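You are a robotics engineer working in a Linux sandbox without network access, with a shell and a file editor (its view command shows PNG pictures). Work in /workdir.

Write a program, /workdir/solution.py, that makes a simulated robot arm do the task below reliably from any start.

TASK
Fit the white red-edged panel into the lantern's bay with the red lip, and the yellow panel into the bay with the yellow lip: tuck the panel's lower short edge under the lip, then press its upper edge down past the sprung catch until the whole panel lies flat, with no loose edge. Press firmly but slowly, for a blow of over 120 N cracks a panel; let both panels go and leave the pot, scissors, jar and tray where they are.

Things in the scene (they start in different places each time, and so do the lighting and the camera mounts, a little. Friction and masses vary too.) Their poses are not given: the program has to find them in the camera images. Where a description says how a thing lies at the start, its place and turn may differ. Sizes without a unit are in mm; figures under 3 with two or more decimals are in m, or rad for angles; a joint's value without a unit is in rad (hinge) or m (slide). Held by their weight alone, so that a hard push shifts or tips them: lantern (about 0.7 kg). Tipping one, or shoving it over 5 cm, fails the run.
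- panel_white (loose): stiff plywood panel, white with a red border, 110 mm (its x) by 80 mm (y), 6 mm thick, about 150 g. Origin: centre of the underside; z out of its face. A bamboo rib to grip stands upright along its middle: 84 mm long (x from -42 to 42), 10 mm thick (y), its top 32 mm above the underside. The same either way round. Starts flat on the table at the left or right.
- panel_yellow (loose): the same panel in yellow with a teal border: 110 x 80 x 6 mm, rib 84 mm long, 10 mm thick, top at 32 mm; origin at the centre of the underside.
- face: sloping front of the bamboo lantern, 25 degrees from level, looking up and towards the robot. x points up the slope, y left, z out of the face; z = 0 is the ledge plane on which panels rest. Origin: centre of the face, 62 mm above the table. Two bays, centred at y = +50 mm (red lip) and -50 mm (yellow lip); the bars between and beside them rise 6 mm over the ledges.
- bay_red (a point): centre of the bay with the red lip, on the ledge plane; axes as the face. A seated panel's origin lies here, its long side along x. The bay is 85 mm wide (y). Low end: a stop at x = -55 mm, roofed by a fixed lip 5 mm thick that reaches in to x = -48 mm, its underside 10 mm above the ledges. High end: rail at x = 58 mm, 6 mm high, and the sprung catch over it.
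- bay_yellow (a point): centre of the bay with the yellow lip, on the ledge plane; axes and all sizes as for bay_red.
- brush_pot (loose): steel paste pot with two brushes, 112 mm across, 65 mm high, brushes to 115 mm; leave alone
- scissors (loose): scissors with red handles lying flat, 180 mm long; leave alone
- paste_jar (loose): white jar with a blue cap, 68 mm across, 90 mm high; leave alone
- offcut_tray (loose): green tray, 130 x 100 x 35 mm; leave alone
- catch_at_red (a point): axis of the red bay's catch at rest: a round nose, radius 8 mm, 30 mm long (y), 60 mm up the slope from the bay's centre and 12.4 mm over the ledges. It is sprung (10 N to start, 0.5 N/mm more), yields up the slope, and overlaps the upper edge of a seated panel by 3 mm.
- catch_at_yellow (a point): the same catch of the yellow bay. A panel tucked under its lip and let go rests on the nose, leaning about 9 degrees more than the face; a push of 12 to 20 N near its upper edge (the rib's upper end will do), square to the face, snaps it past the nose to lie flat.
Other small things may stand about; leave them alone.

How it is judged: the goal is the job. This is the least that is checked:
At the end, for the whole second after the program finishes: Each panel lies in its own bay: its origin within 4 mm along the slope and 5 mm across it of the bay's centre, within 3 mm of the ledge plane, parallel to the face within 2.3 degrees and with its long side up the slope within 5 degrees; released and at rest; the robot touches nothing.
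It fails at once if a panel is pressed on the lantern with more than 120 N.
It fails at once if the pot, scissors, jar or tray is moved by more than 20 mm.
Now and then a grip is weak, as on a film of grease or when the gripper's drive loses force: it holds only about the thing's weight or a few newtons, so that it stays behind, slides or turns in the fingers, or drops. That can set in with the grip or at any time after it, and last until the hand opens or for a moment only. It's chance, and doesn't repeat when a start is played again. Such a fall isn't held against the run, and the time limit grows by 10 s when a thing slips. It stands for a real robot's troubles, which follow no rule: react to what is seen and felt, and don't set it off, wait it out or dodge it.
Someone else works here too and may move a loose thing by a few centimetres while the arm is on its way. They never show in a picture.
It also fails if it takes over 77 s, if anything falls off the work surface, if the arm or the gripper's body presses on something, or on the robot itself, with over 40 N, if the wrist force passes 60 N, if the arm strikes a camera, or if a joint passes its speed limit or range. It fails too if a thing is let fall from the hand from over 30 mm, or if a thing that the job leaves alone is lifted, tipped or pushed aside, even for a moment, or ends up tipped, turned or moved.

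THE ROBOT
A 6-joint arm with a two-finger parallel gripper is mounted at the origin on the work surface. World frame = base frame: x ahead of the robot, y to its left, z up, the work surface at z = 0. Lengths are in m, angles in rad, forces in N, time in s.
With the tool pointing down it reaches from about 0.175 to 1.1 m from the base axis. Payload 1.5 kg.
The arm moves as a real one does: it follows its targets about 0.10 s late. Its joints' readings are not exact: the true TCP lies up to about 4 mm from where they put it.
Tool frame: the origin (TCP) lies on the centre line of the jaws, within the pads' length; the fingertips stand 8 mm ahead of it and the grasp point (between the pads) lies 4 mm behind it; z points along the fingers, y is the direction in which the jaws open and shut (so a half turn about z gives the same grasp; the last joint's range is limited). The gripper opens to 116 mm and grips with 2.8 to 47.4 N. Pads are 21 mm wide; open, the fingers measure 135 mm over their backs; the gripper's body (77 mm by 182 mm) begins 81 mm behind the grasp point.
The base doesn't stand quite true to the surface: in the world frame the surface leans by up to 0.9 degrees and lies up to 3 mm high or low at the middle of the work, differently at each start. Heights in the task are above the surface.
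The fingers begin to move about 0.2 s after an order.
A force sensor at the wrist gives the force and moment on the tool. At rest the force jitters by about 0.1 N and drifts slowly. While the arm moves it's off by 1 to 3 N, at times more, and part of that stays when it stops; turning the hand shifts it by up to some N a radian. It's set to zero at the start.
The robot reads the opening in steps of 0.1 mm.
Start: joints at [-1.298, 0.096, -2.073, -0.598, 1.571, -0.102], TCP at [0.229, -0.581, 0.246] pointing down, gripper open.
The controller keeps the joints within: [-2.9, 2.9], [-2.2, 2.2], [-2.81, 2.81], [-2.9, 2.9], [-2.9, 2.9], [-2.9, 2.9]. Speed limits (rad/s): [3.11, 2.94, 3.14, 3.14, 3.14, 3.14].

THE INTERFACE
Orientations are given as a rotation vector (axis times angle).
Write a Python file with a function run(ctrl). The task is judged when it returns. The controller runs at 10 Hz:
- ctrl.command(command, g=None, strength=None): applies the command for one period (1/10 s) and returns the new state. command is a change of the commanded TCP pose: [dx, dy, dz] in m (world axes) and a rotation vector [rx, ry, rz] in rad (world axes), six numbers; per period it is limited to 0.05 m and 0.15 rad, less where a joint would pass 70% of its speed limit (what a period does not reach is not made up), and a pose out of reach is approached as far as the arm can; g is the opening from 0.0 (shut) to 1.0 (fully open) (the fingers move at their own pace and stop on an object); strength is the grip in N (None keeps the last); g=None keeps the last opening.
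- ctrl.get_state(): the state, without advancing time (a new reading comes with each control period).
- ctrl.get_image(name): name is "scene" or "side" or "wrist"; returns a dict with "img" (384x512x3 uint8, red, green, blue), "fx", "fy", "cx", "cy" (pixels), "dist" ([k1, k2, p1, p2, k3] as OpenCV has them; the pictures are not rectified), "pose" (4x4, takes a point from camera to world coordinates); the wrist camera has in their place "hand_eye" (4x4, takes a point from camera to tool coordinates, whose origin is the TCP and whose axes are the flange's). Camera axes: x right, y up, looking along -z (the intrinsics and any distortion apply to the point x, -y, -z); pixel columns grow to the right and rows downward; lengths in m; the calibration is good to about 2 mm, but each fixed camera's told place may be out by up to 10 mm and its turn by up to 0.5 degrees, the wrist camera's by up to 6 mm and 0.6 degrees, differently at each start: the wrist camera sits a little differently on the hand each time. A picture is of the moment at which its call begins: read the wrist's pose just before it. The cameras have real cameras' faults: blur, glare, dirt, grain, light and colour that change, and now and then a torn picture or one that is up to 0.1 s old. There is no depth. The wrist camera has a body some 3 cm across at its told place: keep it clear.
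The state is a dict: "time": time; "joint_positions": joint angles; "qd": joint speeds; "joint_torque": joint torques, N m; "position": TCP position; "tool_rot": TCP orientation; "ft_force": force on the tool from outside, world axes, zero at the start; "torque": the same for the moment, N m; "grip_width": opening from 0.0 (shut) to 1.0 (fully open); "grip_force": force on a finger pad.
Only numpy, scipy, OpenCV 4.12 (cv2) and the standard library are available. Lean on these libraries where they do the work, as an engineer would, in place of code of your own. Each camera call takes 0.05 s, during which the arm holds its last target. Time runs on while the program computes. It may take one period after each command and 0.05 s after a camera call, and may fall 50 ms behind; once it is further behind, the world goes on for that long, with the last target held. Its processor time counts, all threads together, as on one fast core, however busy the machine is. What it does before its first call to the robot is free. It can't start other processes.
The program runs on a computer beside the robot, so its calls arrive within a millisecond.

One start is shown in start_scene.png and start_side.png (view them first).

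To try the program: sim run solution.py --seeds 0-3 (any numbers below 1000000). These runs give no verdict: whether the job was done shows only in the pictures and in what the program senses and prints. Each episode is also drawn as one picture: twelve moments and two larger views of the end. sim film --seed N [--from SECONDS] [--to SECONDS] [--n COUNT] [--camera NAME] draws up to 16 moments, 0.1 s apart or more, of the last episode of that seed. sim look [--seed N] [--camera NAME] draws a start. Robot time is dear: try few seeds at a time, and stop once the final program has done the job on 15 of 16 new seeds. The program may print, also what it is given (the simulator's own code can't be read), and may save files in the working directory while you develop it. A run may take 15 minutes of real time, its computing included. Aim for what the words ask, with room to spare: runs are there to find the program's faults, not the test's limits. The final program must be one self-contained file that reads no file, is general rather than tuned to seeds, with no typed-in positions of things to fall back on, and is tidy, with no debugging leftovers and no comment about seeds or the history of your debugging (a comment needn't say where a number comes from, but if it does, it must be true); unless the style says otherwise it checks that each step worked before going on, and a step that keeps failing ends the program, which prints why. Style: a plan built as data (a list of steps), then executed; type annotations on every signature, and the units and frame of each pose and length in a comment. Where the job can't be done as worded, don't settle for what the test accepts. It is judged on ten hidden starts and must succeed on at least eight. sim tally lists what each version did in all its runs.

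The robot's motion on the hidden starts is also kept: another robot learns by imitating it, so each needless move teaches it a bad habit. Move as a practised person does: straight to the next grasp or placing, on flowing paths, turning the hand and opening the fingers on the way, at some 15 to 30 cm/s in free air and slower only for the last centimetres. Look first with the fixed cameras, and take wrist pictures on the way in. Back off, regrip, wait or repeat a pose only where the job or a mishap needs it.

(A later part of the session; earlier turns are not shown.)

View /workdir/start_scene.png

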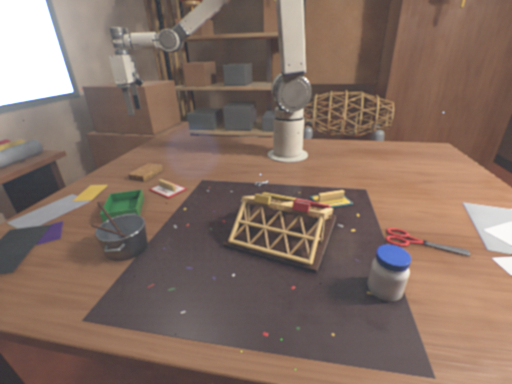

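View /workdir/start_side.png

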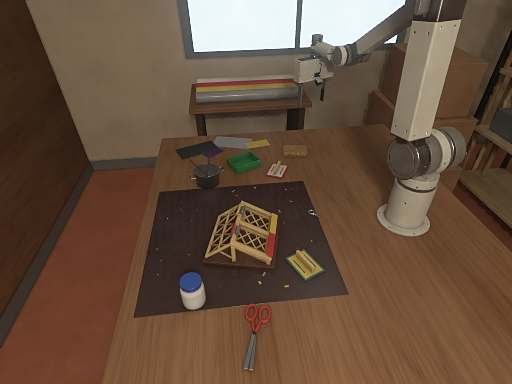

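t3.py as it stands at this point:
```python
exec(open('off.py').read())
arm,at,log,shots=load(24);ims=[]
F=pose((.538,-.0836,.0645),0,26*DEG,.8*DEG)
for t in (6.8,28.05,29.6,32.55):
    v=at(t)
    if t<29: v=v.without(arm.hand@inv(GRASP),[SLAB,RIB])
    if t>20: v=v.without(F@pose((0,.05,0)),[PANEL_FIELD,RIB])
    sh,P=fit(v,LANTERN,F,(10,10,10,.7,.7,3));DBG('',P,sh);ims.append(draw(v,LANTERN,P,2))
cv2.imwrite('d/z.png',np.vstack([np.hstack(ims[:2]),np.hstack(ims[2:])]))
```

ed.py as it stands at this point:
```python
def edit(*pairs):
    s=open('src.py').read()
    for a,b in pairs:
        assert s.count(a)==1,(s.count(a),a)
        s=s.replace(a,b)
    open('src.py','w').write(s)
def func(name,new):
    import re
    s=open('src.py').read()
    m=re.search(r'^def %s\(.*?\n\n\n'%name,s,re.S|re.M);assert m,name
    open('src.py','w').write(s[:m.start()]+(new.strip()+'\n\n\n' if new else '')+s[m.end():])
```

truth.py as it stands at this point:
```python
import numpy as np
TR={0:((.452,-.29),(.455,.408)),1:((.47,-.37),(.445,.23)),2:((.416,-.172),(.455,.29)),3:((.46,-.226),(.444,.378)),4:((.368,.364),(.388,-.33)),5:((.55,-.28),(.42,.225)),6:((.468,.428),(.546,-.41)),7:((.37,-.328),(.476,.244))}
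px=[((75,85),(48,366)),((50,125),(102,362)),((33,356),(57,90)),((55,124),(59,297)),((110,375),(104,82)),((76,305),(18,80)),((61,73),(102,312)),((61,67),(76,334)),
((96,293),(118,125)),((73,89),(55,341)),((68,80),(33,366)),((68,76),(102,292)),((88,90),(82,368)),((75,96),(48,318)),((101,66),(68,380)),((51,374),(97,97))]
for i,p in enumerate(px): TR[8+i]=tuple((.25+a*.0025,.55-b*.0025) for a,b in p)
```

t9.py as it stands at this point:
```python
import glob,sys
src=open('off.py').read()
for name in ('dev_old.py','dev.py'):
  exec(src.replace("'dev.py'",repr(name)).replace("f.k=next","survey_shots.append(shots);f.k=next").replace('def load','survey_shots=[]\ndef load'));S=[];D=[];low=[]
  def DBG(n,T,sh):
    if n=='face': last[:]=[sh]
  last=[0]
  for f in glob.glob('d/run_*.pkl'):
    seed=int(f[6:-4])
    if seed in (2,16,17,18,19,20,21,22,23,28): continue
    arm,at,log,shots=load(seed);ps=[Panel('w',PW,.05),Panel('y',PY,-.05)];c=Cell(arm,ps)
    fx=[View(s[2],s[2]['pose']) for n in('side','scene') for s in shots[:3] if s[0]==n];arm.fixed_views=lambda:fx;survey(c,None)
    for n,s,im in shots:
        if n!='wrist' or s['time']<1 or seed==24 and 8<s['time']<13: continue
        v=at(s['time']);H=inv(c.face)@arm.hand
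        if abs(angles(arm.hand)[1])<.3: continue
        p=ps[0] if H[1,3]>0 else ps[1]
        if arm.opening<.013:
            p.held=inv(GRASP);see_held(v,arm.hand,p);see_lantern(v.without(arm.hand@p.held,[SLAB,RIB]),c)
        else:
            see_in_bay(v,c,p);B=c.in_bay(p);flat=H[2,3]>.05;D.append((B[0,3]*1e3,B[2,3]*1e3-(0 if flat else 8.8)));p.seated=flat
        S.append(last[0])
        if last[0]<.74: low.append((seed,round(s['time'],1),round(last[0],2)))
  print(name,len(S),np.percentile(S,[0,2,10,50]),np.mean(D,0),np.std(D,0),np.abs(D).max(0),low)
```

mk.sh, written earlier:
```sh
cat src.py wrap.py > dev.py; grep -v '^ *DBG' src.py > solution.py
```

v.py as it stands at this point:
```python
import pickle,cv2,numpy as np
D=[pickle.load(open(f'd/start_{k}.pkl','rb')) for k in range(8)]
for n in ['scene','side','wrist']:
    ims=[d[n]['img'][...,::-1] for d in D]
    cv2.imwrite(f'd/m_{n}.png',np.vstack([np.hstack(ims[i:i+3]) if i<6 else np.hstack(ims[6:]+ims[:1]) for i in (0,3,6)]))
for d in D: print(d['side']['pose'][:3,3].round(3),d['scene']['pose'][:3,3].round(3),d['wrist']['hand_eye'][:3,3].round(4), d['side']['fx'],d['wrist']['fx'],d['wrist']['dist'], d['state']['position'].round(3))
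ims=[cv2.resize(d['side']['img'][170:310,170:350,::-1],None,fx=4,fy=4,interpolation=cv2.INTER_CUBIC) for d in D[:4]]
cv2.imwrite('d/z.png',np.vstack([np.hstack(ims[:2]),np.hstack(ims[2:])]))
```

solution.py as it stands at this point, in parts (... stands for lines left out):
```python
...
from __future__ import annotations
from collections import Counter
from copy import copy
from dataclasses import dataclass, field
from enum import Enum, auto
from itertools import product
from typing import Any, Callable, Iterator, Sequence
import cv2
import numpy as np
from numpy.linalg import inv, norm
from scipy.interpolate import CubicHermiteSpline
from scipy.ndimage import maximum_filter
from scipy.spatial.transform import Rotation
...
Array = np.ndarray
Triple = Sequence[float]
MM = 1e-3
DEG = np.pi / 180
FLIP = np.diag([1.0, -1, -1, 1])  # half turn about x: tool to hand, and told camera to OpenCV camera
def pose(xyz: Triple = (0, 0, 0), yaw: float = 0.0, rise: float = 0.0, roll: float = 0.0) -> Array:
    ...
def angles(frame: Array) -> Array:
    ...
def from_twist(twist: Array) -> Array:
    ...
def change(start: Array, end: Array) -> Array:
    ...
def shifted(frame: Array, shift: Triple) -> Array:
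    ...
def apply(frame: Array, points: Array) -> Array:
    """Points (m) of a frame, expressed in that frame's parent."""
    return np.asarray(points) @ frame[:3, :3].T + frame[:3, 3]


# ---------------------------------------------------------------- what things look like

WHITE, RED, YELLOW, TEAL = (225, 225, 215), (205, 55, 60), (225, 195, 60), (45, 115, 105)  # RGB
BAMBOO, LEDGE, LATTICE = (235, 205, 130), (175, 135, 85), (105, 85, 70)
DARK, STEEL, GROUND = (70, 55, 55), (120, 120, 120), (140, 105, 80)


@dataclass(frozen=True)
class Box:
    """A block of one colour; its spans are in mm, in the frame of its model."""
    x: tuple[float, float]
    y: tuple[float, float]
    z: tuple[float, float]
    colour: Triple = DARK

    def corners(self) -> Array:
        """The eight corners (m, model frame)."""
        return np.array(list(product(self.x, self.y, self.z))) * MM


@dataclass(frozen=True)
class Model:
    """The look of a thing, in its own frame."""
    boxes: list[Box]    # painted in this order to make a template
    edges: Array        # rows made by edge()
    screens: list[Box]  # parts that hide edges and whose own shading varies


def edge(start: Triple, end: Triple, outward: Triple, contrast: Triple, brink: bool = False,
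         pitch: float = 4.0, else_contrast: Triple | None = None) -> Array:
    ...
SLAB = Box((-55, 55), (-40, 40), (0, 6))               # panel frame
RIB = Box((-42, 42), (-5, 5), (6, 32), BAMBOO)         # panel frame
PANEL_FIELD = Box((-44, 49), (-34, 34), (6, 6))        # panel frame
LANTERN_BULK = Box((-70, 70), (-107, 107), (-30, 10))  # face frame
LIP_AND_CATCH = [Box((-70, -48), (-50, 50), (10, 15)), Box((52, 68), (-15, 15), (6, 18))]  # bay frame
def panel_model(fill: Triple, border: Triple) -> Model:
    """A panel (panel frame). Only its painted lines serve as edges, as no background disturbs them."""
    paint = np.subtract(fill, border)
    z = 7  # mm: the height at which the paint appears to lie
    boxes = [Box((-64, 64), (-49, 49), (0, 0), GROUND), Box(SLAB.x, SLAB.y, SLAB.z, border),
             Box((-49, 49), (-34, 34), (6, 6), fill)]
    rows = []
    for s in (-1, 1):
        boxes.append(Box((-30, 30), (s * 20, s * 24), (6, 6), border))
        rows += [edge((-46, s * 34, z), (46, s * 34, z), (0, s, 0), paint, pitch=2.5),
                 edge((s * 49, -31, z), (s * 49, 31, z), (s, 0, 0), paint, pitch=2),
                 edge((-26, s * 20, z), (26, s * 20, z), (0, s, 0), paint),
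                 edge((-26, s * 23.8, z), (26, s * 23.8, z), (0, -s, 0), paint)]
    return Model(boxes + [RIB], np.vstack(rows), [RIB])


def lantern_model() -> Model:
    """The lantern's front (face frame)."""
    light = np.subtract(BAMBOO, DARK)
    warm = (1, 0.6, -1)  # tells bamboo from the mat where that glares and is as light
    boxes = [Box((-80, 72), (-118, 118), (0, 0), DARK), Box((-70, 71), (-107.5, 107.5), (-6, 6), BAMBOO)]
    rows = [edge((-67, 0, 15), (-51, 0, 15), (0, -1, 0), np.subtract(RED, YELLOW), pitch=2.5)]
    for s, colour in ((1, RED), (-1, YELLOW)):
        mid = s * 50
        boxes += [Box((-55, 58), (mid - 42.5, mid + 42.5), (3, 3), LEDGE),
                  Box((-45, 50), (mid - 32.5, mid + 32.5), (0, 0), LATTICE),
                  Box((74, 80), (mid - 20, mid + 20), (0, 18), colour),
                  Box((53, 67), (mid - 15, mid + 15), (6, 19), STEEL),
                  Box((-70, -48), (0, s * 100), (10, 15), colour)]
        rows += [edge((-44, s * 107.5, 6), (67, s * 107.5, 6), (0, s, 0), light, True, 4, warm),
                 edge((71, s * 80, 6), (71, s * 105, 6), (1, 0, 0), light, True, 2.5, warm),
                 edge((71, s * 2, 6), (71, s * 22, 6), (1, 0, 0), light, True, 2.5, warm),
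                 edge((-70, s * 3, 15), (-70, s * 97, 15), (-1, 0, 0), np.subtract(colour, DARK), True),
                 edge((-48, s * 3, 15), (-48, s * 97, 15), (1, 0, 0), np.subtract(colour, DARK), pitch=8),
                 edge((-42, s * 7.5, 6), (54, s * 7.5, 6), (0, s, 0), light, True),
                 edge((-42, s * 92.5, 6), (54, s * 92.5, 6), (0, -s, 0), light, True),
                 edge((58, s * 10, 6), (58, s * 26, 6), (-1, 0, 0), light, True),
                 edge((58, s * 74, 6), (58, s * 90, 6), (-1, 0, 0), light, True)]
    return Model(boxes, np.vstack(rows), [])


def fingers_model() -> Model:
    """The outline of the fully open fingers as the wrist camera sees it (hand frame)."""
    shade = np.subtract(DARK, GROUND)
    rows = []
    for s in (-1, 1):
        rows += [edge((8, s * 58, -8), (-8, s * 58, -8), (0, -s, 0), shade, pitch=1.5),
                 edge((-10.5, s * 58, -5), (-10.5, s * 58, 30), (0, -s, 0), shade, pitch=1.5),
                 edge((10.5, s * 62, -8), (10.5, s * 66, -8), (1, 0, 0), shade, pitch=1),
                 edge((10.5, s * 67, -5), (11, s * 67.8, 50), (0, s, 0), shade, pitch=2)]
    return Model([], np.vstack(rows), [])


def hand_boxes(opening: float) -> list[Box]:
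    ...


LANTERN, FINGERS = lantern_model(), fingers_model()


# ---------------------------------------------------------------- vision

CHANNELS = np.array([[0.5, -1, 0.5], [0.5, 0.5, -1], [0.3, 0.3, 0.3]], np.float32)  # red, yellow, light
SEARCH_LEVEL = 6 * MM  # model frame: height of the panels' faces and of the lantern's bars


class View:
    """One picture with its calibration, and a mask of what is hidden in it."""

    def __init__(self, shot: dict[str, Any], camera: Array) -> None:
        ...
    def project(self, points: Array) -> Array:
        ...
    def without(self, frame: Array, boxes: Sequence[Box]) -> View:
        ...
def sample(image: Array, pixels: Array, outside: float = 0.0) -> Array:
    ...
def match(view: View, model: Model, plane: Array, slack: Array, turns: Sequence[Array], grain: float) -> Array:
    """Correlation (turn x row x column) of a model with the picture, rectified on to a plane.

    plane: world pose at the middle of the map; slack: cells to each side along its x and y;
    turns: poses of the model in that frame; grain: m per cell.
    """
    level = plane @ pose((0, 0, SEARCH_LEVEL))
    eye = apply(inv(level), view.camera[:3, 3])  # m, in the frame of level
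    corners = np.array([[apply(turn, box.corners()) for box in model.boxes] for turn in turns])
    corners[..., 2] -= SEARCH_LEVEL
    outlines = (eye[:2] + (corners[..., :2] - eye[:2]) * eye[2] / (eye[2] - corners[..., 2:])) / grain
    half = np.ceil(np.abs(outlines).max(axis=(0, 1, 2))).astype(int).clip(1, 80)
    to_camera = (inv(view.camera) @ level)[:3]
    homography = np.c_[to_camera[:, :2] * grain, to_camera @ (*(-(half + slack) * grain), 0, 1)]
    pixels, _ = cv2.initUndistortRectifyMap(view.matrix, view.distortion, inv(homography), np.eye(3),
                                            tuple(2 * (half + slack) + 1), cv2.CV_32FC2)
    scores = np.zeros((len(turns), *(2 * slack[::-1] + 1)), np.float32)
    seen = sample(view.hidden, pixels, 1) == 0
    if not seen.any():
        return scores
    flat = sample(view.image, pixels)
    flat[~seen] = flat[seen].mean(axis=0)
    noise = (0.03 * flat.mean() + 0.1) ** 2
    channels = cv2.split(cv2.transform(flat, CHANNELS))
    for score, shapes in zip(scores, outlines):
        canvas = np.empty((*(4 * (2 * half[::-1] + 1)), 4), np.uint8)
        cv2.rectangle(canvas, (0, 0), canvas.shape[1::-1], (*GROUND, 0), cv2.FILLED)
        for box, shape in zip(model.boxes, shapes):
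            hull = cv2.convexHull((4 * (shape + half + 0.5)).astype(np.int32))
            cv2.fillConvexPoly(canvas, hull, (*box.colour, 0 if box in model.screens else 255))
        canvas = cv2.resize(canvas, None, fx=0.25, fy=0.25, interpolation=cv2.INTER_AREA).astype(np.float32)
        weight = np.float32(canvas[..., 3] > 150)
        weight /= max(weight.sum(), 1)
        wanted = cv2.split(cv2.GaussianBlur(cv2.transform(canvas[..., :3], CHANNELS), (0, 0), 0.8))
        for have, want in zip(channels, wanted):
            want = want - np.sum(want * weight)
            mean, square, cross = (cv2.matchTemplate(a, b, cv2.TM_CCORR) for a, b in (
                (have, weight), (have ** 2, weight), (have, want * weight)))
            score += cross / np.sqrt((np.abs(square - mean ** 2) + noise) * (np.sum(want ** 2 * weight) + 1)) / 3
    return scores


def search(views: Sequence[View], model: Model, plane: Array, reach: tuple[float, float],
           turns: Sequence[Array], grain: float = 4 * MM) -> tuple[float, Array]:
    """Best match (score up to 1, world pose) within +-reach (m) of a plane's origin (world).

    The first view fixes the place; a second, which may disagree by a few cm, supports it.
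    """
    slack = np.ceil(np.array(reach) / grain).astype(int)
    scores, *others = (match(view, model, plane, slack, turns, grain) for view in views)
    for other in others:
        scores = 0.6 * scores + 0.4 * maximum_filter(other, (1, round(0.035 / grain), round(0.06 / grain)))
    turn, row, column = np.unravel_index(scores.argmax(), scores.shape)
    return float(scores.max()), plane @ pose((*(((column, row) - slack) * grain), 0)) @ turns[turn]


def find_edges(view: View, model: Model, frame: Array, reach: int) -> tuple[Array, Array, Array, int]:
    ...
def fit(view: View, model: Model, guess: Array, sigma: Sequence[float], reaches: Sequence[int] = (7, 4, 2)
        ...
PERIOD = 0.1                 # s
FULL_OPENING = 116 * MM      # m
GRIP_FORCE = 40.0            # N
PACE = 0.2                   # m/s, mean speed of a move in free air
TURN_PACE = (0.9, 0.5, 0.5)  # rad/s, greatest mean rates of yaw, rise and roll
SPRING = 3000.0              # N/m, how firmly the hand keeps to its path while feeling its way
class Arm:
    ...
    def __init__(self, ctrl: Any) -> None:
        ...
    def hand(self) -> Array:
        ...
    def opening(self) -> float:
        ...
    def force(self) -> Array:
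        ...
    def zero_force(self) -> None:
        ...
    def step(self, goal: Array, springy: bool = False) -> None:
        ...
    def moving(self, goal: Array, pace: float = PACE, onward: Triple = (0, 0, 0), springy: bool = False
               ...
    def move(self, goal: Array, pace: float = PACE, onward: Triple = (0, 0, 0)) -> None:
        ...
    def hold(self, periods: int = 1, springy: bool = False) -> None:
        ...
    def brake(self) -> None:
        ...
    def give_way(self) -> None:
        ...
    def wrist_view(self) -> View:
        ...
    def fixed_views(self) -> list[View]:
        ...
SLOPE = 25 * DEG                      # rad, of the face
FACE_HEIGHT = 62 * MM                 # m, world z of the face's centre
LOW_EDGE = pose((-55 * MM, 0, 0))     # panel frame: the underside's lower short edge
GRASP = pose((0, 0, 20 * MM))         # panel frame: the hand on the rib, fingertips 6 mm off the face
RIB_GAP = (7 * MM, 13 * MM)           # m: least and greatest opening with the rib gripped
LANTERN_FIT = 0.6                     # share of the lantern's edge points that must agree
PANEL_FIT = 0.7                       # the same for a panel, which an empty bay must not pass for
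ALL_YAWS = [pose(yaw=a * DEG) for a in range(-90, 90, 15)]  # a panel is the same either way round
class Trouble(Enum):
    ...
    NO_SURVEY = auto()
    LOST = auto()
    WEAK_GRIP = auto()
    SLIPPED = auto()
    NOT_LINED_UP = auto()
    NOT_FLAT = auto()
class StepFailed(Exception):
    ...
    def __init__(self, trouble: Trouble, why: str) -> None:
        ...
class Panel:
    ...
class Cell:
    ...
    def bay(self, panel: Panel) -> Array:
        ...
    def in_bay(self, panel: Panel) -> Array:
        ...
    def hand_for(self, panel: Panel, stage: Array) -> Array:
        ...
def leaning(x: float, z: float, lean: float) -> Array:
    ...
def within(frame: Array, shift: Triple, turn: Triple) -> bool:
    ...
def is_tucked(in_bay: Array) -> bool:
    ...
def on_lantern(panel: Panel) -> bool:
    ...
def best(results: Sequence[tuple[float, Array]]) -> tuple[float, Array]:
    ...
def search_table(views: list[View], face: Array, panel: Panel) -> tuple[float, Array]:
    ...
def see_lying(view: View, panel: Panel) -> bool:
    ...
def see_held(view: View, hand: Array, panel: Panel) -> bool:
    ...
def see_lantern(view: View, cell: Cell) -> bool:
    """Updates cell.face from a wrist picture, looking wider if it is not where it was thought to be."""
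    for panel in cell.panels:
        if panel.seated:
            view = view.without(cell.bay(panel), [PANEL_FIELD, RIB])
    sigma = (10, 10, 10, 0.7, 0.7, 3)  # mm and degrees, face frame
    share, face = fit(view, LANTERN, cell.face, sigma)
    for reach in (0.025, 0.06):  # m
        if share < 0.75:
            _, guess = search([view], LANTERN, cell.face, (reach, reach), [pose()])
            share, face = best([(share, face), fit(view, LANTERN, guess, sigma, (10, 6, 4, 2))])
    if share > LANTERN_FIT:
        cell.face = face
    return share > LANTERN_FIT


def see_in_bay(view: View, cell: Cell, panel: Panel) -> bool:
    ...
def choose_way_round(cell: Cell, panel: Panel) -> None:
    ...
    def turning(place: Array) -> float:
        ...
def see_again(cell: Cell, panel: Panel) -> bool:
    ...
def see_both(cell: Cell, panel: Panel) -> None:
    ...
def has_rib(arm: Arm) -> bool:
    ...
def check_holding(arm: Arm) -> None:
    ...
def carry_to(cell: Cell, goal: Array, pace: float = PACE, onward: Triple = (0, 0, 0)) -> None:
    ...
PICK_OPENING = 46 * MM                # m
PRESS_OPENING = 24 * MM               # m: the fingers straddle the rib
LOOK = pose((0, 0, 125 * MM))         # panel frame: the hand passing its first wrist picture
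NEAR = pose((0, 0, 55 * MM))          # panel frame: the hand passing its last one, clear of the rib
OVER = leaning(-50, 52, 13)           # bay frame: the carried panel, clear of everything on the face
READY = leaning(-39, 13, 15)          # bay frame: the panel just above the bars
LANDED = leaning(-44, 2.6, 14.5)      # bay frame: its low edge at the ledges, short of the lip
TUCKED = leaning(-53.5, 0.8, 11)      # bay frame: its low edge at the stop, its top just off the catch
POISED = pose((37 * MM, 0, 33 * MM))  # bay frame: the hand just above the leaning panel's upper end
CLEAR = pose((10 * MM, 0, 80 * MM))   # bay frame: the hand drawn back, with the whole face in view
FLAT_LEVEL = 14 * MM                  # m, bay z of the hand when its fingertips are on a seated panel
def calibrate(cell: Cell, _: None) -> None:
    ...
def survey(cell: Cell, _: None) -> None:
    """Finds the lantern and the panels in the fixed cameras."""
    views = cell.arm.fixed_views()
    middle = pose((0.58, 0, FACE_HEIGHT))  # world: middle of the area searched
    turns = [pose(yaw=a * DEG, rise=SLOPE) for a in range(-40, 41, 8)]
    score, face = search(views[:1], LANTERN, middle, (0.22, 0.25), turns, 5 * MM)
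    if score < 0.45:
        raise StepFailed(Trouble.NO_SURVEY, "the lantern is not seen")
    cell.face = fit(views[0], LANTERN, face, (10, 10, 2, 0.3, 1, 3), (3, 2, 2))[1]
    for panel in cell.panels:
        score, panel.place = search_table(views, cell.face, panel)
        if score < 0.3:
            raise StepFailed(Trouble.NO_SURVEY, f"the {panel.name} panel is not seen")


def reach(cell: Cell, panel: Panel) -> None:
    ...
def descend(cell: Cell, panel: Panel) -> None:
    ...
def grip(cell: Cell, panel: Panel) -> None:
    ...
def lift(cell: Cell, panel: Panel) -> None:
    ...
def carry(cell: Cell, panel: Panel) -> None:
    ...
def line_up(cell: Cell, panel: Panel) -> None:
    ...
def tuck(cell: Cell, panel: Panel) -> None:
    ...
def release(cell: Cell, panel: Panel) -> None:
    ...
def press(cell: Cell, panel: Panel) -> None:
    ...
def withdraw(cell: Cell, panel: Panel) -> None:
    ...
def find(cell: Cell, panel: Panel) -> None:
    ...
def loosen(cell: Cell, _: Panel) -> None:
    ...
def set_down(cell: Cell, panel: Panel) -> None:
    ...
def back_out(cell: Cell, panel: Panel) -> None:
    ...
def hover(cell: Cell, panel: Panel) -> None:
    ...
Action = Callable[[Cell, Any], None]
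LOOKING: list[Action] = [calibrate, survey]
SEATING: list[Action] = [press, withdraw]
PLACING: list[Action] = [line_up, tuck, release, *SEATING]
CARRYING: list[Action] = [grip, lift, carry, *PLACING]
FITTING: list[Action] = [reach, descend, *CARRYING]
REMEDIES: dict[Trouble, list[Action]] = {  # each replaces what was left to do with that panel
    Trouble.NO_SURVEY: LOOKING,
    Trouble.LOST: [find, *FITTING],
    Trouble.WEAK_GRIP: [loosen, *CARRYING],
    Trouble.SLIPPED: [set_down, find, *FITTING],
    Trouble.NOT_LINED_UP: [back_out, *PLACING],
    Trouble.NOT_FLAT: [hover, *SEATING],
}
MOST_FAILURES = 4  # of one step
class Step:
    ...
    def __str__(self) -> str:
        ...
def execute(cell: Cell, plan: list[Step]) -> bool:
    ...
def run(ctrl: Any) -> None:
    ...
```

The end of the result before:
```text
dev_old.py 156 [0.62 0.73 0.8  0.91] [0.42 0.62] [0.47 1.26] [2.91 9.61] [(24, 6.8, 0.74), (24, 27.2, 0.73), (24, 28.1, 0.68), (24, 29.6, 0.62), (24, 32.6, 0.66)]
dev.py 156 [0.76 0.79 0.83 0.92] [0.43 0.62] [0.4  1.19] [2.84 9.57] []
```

```bash
cd /workdir; grep -nE "DBG|print\(" solution.py; awk 'length>120{print FNR": "length}' solution.py; md5sum solution.py; sim run solution.py --seeds 100-107 | tee d/final1.txt
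```

```text
951:            print(f"{step} failed: {failure}")
953:                print(f"Giving up: {step} has failed {MOST_FAILURES} times.")
968:        print("Both panels lie flat in their bays.")
691c2cdb0c01d84065413f1d47e71688  solution.py
seed 100: ran (24.99 s, 0.14 s of it while the program computed)
  peaks (forces smoothed over 0.04 s; joint_speed as a share of its limit): {'wrist_N': 16.93, 'joint_speed': 0.41}
  printed:
    Both panels lie flat in their bays.
seed 101: ran (24.82 s, 0.17 s of it while the program computed)
  peaks (forces smoothed over 0.04 s; joint_speed as a share of its limit): {'wrist_N': 16.69, 'joint_speed': 0.39}
  printed:
    Both panels lie flat in their bays.
seed 102: ran (24.97 s, 0.12 s of it while the program computed)
  peaks (forces smoothed over 0.04 s; joint_speed as a share of its limit): {'wrist_N': 13.86, 'joint_speed': 0.31}; upsets: ['panel_white was moved 26 mm at 1.0 s']
  printed:
    Both panels lie flat in their bays.
seed 103: ran (24.9 s, 0.15 s of it while the program computed)
  peaks (forces smoothed over 0.04 s; joint_speed as a share of its limit): {'wrist_N': 14.56, 'joint_speed': 0.44}; upsets: ['panel_white was moved 18 mm at 12.9 s']
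  printed:
    Both panels lie flat in their bays.
seed 104: ran (25.11 s, 0.11 s of it while the program computed)
  peaks (forces smoothed over 0.04 s; joint_speed as a share of its limit): {'wrist_N': 14.49, 'joint_speed': 0.43}
  printed:
    survey failed: the lantern is not seen
    Both panels lie flat in their bays.
seed 105: ran (24.39 s, 0.14 s of it while the program computed)
  peaks (forces smoothed over 0.04 s; joint_speed as a share of its limit): {'wrist_N': 13.81, 'joint_speed': 0.37}; upsets: ['panel_white was moved 29 mm at 1.7 s']
  printed:
    Both panels lie flat in their bays.
seed 106: ran (25.26 s, 0.11 s of it while the program computed)
  peaks (forces smoothed over 0.04 s; joint_speed as a share of its limit): {'wrist_N': 13.77, 'joint_speed': 0.4}
  printed:
    Both panels lie flat in their bays.
seed 107: ran (25.32 s, 0.12 s of it while the program computed)
  peaks (forces smoothed over 0.04 s; joint_speed as a share of its limit): {'wrist_N': 13.66, 'joint_speed': 0.45}
  printed:
    Both panels lie flat in their bays.
seed 100 drawn, picture: /workdir/pics/film_68_100.png
seed 101 drawn, picture: /workdir/pics/film_68_101.png
seed 102 drawn, picture: /workdir/pics/film_68_102.png
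seed 103 drawn, picture: /workdir/pics/film_68_103.png
seed 104 drawn, picture: /workdir/pics/film_68_104.png
seed 105 drawn, picture: /workdir/pics/film_68_105.png
seed 106 drawn, picture: /workdir/pics/film_68_106.png
seed 107 drawn, picture: /workdir/pics/film_68_107.png
8 run
```

```bash
cd /workdir; export OMP_NUM_THREADS=1 OPENBLAS_NUM_THREADS=1; cat > ends.py <<'E'
import cv2,glob,sys,numpy as np
ims=[]
for s in range(int(sys.argv[1]),int(sys.argv[2])+1):
    f=max(glob.glob(f'pics/film_*_{s}.png'),key=lambda f:int(f.split('_')[1]));i=cv2.imread(f)[675:]
    ims.append(cv2.putText(np.hstack([i[:,:600],i[100:,680:1000].copy() if 0 else i[:,660:1020]]).copy(),str(s),(500,40),0,1,(0,255,0),2))
cv2.imwrite('d/z.png',np.vstack([np.hstack(ims[k:k+2]) for k in range(0,len(ims),2)]))
E
python ends.py 100 107; cat > cap2.py <<'E'
import pickle
def run(ctrl):
    ctrl.get_image('wrist');o=[]
    for k in range(5): o.append(ctrl.get_image('side'));ctrl.get_image('scene')
    pickle.dump(o,open('d/s104.pkl','wb'))
E
sim run cap2.py --seeds 104 >/dev/null; cat > t3.py <<'E'
exec(open('off.py').read())
ims=[]
for c in pickle.load(open('d/s104.pkl','rb')):
    v=View(c,c['pose']);sc,F=search([v],LANTERN,pose((.58,0,.062)),(.22,.25),[pose(yaw=a*DEG,rise=SLOPE) for a in range(-40,41,8)],.005)
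    sh,F2=fit(v,LANTERN,F,(10,10,2,.3,1,3),(3,2,2));DBG(f'{sc:.2f}',F2,sh);ims.append(c['img'][...,::-1])
cv2.imwrite('d/z1.png',cv2.resize(np.hstack(ims[:2]),None,fx=1.8,fy=1.8))
E
python t3.py
```

View /workdir/d/z.png

View /workdir/d/z1.png

```text
    0.40 0.66 [590.6 -27.9  61.6] [-12.5  25.3   1.6]
    0.43 0.60 [586.6 -27.7  60.1] [-9.4 25.2  0.4]
    0.51 0.62 [585.8 -26.8  61.7] [-8.8 25.1  0.1]
    0.54 0.73 [591.6 -28.7  62.1] [-13.8  25.    2.2]
    0.49 0.72 [591.5 -28.9  62.1] [-13.9  25.1   2.2]
```

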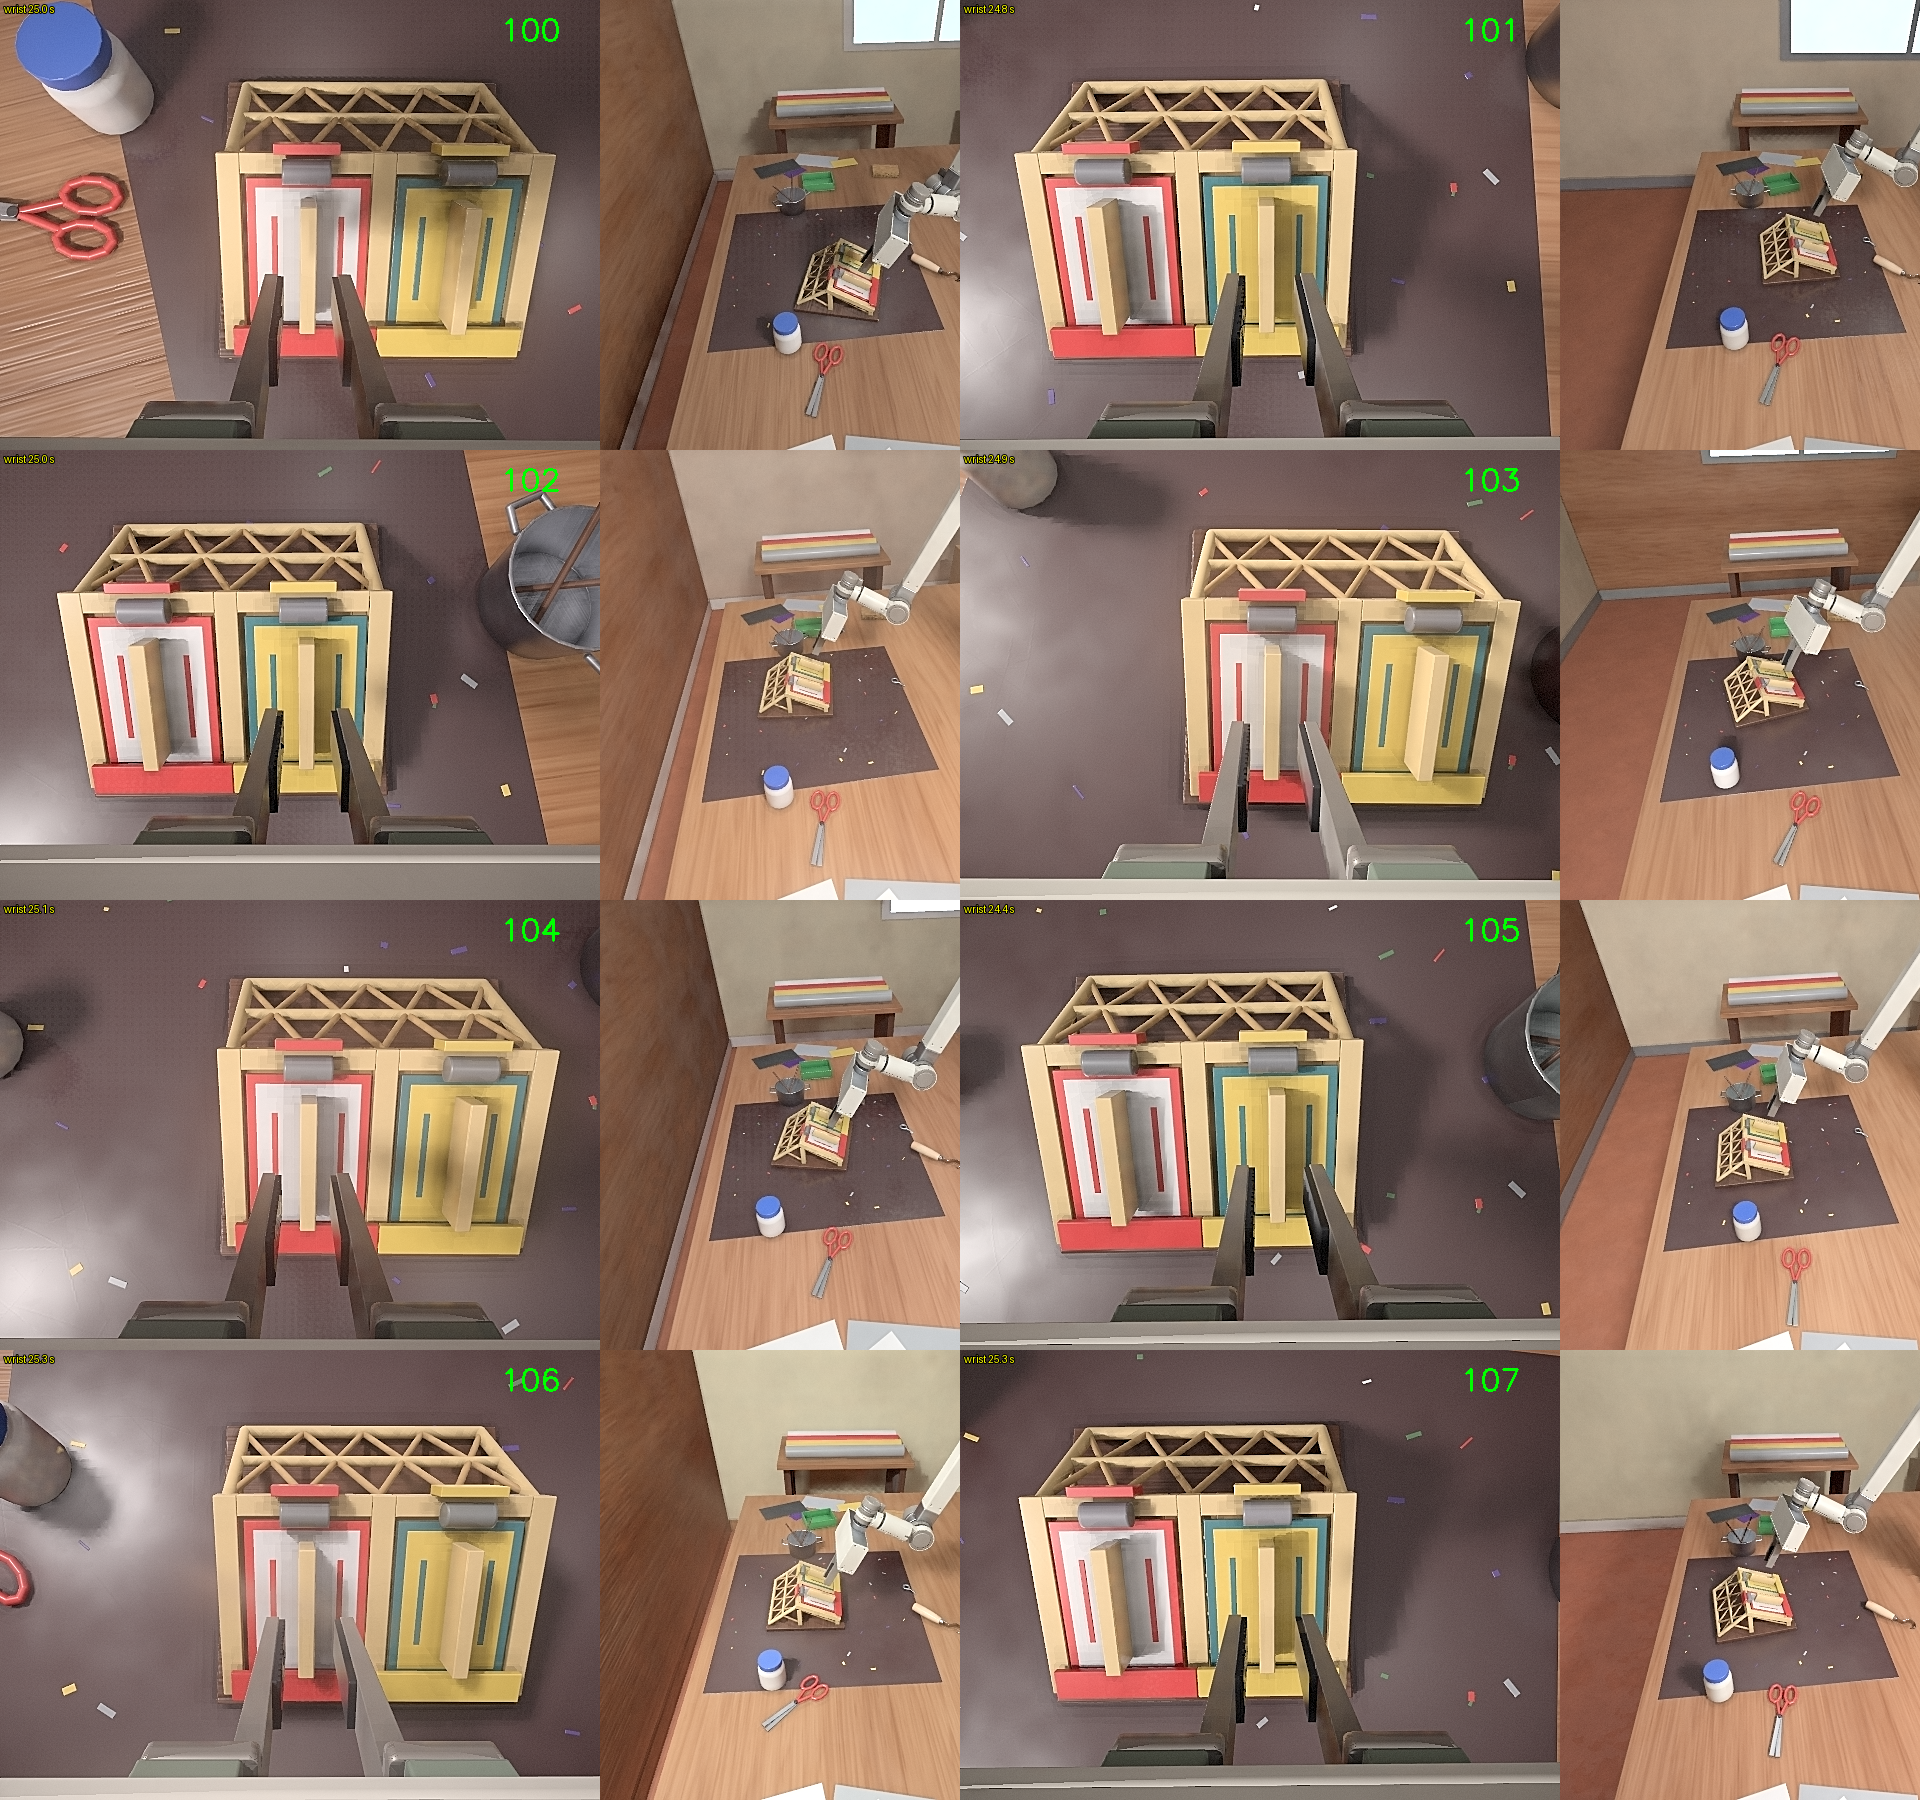

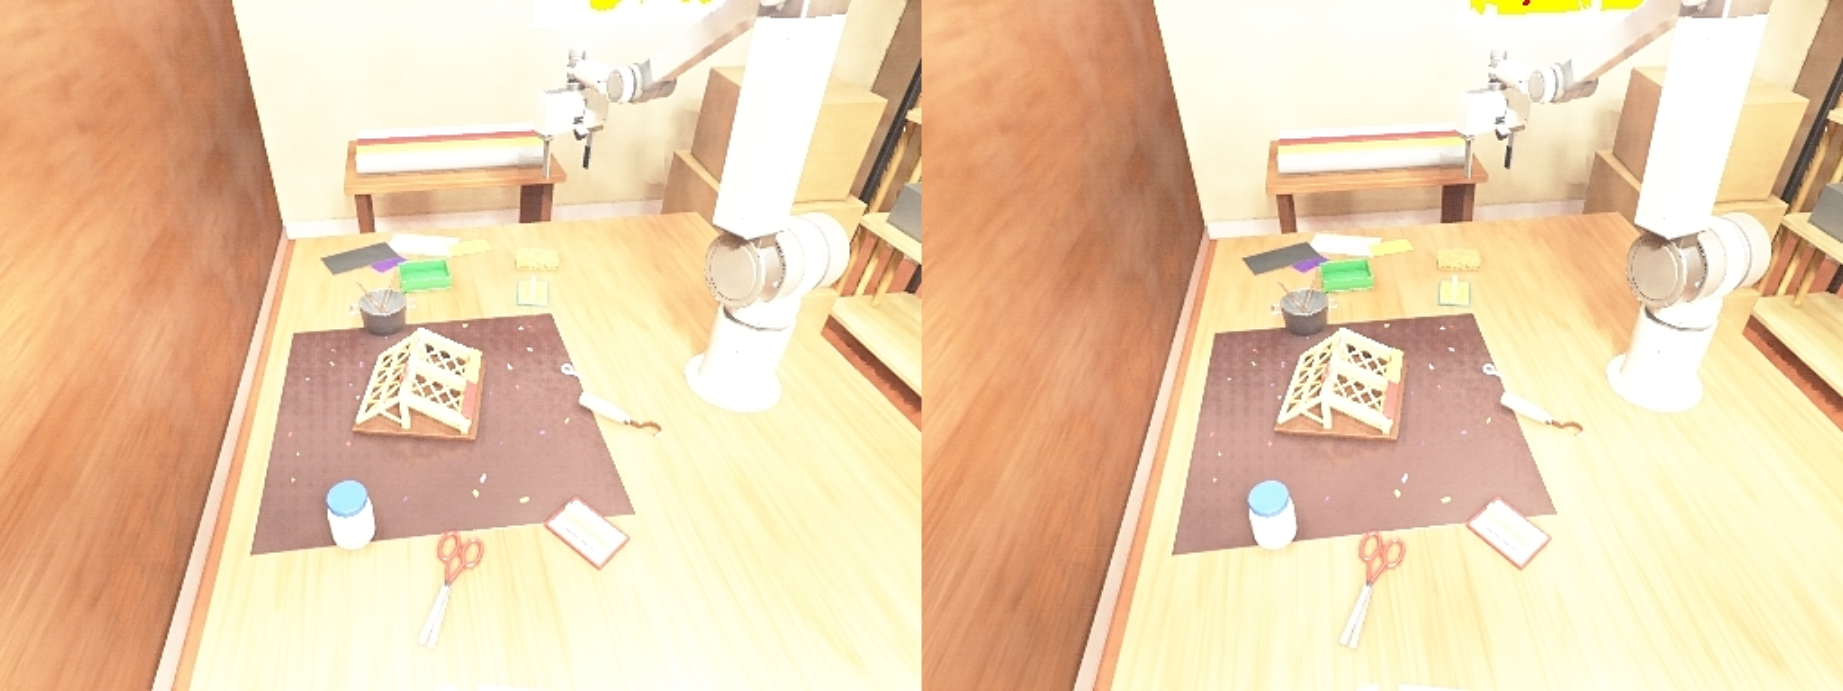

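```bash
cd /workdir; export OMP_NUM_THREADS=1 OPENBLAS_NUM_THREADS=1; python - <<'E'
from ed import *
edit(('if score < 0.45:','if score < 0.3:'),('range(-40, 41, 8)]','range(-40, 41, 5)]'),
('''    for reach in (0.025, 0.06):  # m
''','''    for reach, yaws in ((0.025, [0]), (0.06, [-6, 0, 6])):  # m, degrees
'''),
('(reach, reach), [pose()])','(reach, reach), [pose(yaw=a * DEG) for a in yaws])'),
('if score < 0.3:\n            raise','if score < 0.25:\n            raise'))
E
sh mk.sh; cat > t10.py <<'E'
exec(open('off.py').read())
from truth import TR
from multiprocessing import Pool
def job(k):
    global DBG
    d=pickle.load(open(f'd/start_{k}.pkl','rb'));r=np.random.default_rng(k);out=[];ref=None
    for mode in ('asis','over','dark'):
        V=[]
        for n in ('side','scene'):
            c=dict(d[n]);im=c['img'].astype(float)
            if mode=='over' and n=='side': im=im*(205/im.mean())*1.15+10
            if mode=='dark': im=im*(40/im.mean())+r.normal(0,5,im.shape)
            c['img']=im.clip(0,255).astype(np.uint8);V.append(View(c,c['pose']))
        sc=[];DBG=lambda n,T,s:sc.append(s)
        class A: fixed_views=lambda s:V
        ps=[Panel('w',PW,.05),Panel('y',PY,-.05)];c=Cell(A(),ps)
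        try: survey(c,None)
        except StepFailed: sc+=[0]*3
        if ref is None: ref=c.face
        out.append([*sc[:3],norm(change(ref,c.face)[:3])*1e3,abs(angles(ref)[0]-angles(c.face)[0])/DEG,*[norm(p.place[:2,3]-t)*1e3 for p,t in zip(ps,TR[k])]])
    return out
R=np.array(Pool(4).map(job,range(24)))
for i,m in enumerate(('asis','over','dark')): print(m,'min scores',R[:,i,:3].min(0),'max err',R[:,i,3:].max(0),'bad',np.argwhere(R[:,i,5:]>40).tolist())
for c in pickle.load(open('d/s104.pkl','rb')):
    v=View(c,c['pose']);sc,F=search([v],LANTERN,pose((.58,0,.062)),(.22,.25),[pose(yaw=a*DEG,rise=SLOPE) for a in range(-40,41,5)],.005)
    sh,F2=fit(v,LANTERN,F,(10,10,2,.3,1,3),(3,2,2));DBG(f'{sc:.2f}',F2,sh)
E
python t10.py
```

```text
asis min scores [0.61 0.53 0.7 ] max err [ 0.    0.   16.49 15.07] bad []
over min scores [0.37 0.49 0.42] max err [397.81  43.97  35.78 700.88] bad [[0, 1], [3, 1], [4, 1], [6, 1], [8, 1], [12, 1], [13, 1], [18, 1]]
dark min scores [0.55 0.48 0.63] max err [ 3.39  0.26 20.   12.53] bad []
    0.40 0.72 [592.1 -29.   62.6] [-13.8  24.8   1.3]
    0.43 0.71 [592.1 -28.9  62.6] [-13.7  24.8   1.3]
    0.51 0.75 [591.7 -28.9  62.4] [-13.5  24.9   1.2]
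    0.55 0.76 [591.6 -28.8  62.4] [-13.4  24.9   1.2]
    0.50 0.74 [591.7 -28.8  62.5] [-13.5  24.9   1.2]
```

```bash
cd /workdir; export OMP_NUM_THREADS=1 OPENBLAS_NUM_THREADS=1; cat > t11.py <<'E'
import sys
code=open('dev.py').read()
var=sys.argv[1]
if 'gain' in var:
    code=code.replace("canvas[..., :3], CHANNELS)","np.minimum(canvas[..., :3] * gain, 255), CHANNELS)").replace("    noise = (0.03","    gain = 1 + GK * float(np.mean(flat[seen].max(axis=1) > 250))\n    noise = (0.03")
    GK=float(var.split('gain')[1][:3])
if 'w' in var:
    code=code.replace("0.6 * scores + 0.4 *","WW * scores + (1-WW) *").replace("    for other in others:","    WW = 0.6 - 0.4 * np.mean(views[0].image[150:].max(axis=2) > 250)\n    for other in others:")
t=open('t10.py').read().split("for c in pickle.load(open('d/s104")[0].replace("exec(open('off.py').read())","exec(open('off.py').read().replace(\"exec(open('dev.py').read())\",'exec(code)'))")
t=t.replace("('asis','over','dark')","('asis','over','mild')").replace("            if mode=='dark'","            if mode=='mild' and n=='side': im=im*(205/im.mean())+10\n            if mode=='dark'").replace("R[:,i,5:]>40","R[:,i,[3,5,6]]>40")
print(var);exec(t)
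E
python - <<'E'
import pickle,numpy as np,cv2
a=pickle.load(open('d/s104.pkl','rb'))[0]['img'];o=[a];print(a.mean(),(a[150:].max(2)>250).mean())
for k in (0,4):
    im=pickle.load(open(f'd/start_{k}.pkl','rb'))['side']['img'].astype(float)
    b=(im*(205/im.mean())*1.15+10).clip(0,255).astype(np.uint8);o.append(b);print(b.mean(),(b[150:].max(2)>250).mean())
print([round((pickle.load(open(f'd/start_{k}.pkl','rb'))['side']['img'][150:].max(2)>250).mean(),2) for k in range(24)])
cv2.imwrite('d/z.png',np.hstack(o)[...,::-1])
E
for v in none w gain0.7 gain1.2 gain0.7w; do python t11.py $v; done
```

View /workdir/d/z.png

```text
206.85336134168836 0.5771233974358975
215.7084672715929 0.7707582131410257
219.4007568359375 0.8274071848290598
[np.float64(0.03), np.float64(0.04), np.float64(0.09), np.float64(0.09), np.float64(0.46), np.float64(0.14), np.float64(0.18), np.float64(0.2), np.float64(0.08), np.float64(0.0), np.float64(0.13), np.float64(0.42), np.float64(0.03), np.float64(0.02), np.float64(0.19), np.float64(0.02), np.float64(0.22), np.float64(0.06), np.float64(0.35), np.float64(0.11), np.float64(0.03), np.float64(0.03), np.float64(0.21), np.float64(0.02)]
none
asis min scores [0.61 0.53 0.7 ] max err [ 0.    0.   16.49 15.07] bad []
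over min scores [0.37 0.49 0.42] max err [397.81  43.97  35.78 700.88] bad [[0, 0], [0, 2], [1, 0], [2, 0], [3, 0], [3, 2], [4, 0], [4, 2], [6, 0], [6, 2], [7, 0], [8, 2], [11, 0], [12, 2], [13, 2], [16, 0], [18, 2], [19, 0]]
mild min scores [0.43 0.53 0.46] max err [10.92  7.95 39.4  15.21] bad []
w
asis min scores [0.61 0.53 0.7 ] max err [ 0.    0.   16.49 15.07] bad []
over min scores [0.37 0.54 0.51] max err [397.81  43.97  35.78  51.3 ] bad [[0, 0], [1, 0], [2, 0], [3, 0], [4, 0], [6, 0], [7, 0], [8, 2], [11, 0], [16, 0], [18, 2], [19, 0]]
mild min scores [0.43 0.56 0.57] max err [10.92  7.95 39.4  15.21] bad []
gain0.7
asis min scores [0.61 0.53 0.7 ] max err [ 0.    0.   16.49 15.07] bad []
over min scores [0.39 0.5  0.41] max err [388.56  43.27  41.18 700.88] bad [[0, 0], [0, 2], [1, 0], [2, 0], [3, 0], [3, 2], [4, 0], [4, 2], [5, 1], [6, 0], [6, 2], [8, 2], [11, 0], [12, 2], [13, 2], [16, 0], [18, 2], [19, 0], [23, 2]]
mild min scores [0.46 0.54 0.47] max err [ 4.92  2.99 39.4  16.4 ] bad []
gain1.2
asis min scores [0.61 0.53 0.7 ] max err [ 0.    0.   16.49 15.07] bad []
over min scores [0.44 0.5  0.41] max err [341.24  39.61  41.18 733.19] bad [[0, 2], [5, 1], [6, 2], [8, 2], [12, 2], [13, 2], [18, 2], [19, 0]]
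mild min scores [0.51 0.54 0.48] max err [ 3.92  1.86 44.72 15.07] bad [[5, 1]]
gain0.7w
asis min scores [0.61 0.53 0.7 ] max err [ 0.    0.   16.49 15.07] bad []
over min scores [0.39 0.54 0.52] max err [388.56  43.27  41.18  51.3 ] bad [[0, 0], [1, 0], [2, 0], [3, 0], [4, 0], [5, 1], [6, 0], [8, 2], [11, 0], [16, 0], [18, 2], [19, 0]]
mild min scores [0.46 0.57 0.57] max err [ 4.92  2.99 39.4  16.4 ] bad []
```

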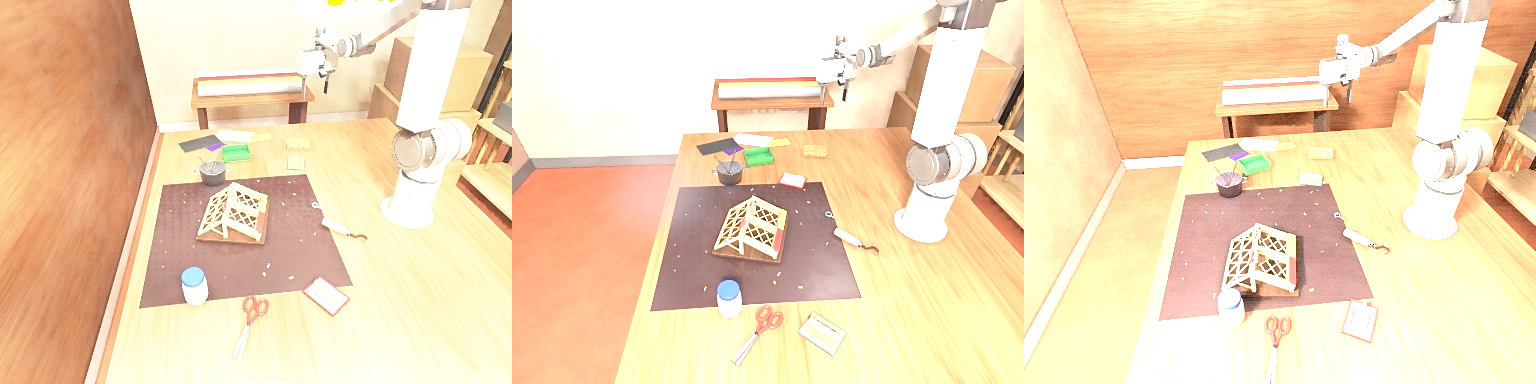

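```bash
cd /workdir; export OMP_NUM_THREADS=1 OPENBLAS_NUM_THREADS=1; python - <<'E'
from ed import *
edit(('''CHANNELS = np.array([[0.5, -1, 0.5], [0.5, 0.5, -1], [0.3, 0.3, 0.3]], np.float32)  # red, yellow, light
''',''),
('''DARK, STEEL, GROUND = (70, 55, 55), (120, 120, 120), (140, 105, 80)
''','''DARK, STEEL, GROUND = (70, 55, 55), (120, 120, 120), (140, 105, 80)
REDNESS, YELLOWNESS, LIGHTNESS = (0.5, -1, 0.5), (0.5, 0.5, -1), (0.3, 0.3, 0.3)  # weights of R, G and B
'''),
('''    boxes: list[Box]    # painted in this order to make a template
    edges: Array        # rows made by edge()
    screens: list[Box]  # parts that hide edges and whose own shading varies
''','''    boxes: list[Box]        # painted in this order to make a template
    channels: list[Triple]  # in which that template is compared with a picture
    edges: Array            # rows made by edge()
    screens: list[Box]      # parts that hide edges and whose own shading varies
'''),
('Model(boxes + [RIB], np','Model(boxes + [RIB], [REDNESS, YELLOWNESS, LIGHTNESS], np'),
('Model(boxes, np.vstack(rows), [])','Model(boxes, [REDNESS, LIGHTNESS], np.vstack(rows), [])  # overexposed bamboo loses its yellow'),
('Model([], np','Model([], [], np'),
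('    channels = cv2.split(cv2.transform(flat, CHANNELS))','    mix = np.float32(model.channels)\n    channels = cv2.split(cv2.transform(flat, mix))'),
('canvas[..., :3], CHANNELS)','canvas[..., :3], mix)'),
('+ 1)) / 3\n    return scores','+ 1))\n    return scores / len(mix)'),
('''    The first view fixes the place; a second, which may disagree by a few cm, supports it.
''','''    The first view fixes the place. A second, which may disagree by a few cm, supports it, and
    counts for more the more of the first is overexposed.
'''),
('''        scores = 0.6 * scores + 0.4 * maximum_filter(other, (1, round(0.035 / grain), round(0.06 / grain)))
''','''        say = 0.4 + 0.4 * np.mean(views[0].image.max(axis=2) > 250)
        scores += say * (maximum_filter(other, (1, round(0.035 / grain), round(0.06 / grain))) - scores)
'''))
E
sh mk.sh; python t11.py none; python t9.py | tail -1; awk 'length>120{print FNR": "length}' solution.py; grep -n "if score <" solution.py
```

```text
none
asis min scores [0.72 0.53 0.7 ] max err [ 0.    0.   16.49 15.07] bad []
over min scores [0.61 0.54 0.53] max err [ 6.17  4.12 41.18 51.3 ] bad [[5, 1], [8, 2], [18, 2]]
mild min scores [0.65 0.57 0.57] max err [ 3.92  1.1  44.72 15.21] bad [[5, 1]]
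dev.py 156 [0.77 0.78 0.82 0.92] [0.43 0.61] [0.4  1.19] [2.84 9.56] []
689:    if score < 0.3:
694:        if score < 0.25:
871:        if score < 0.4:
```

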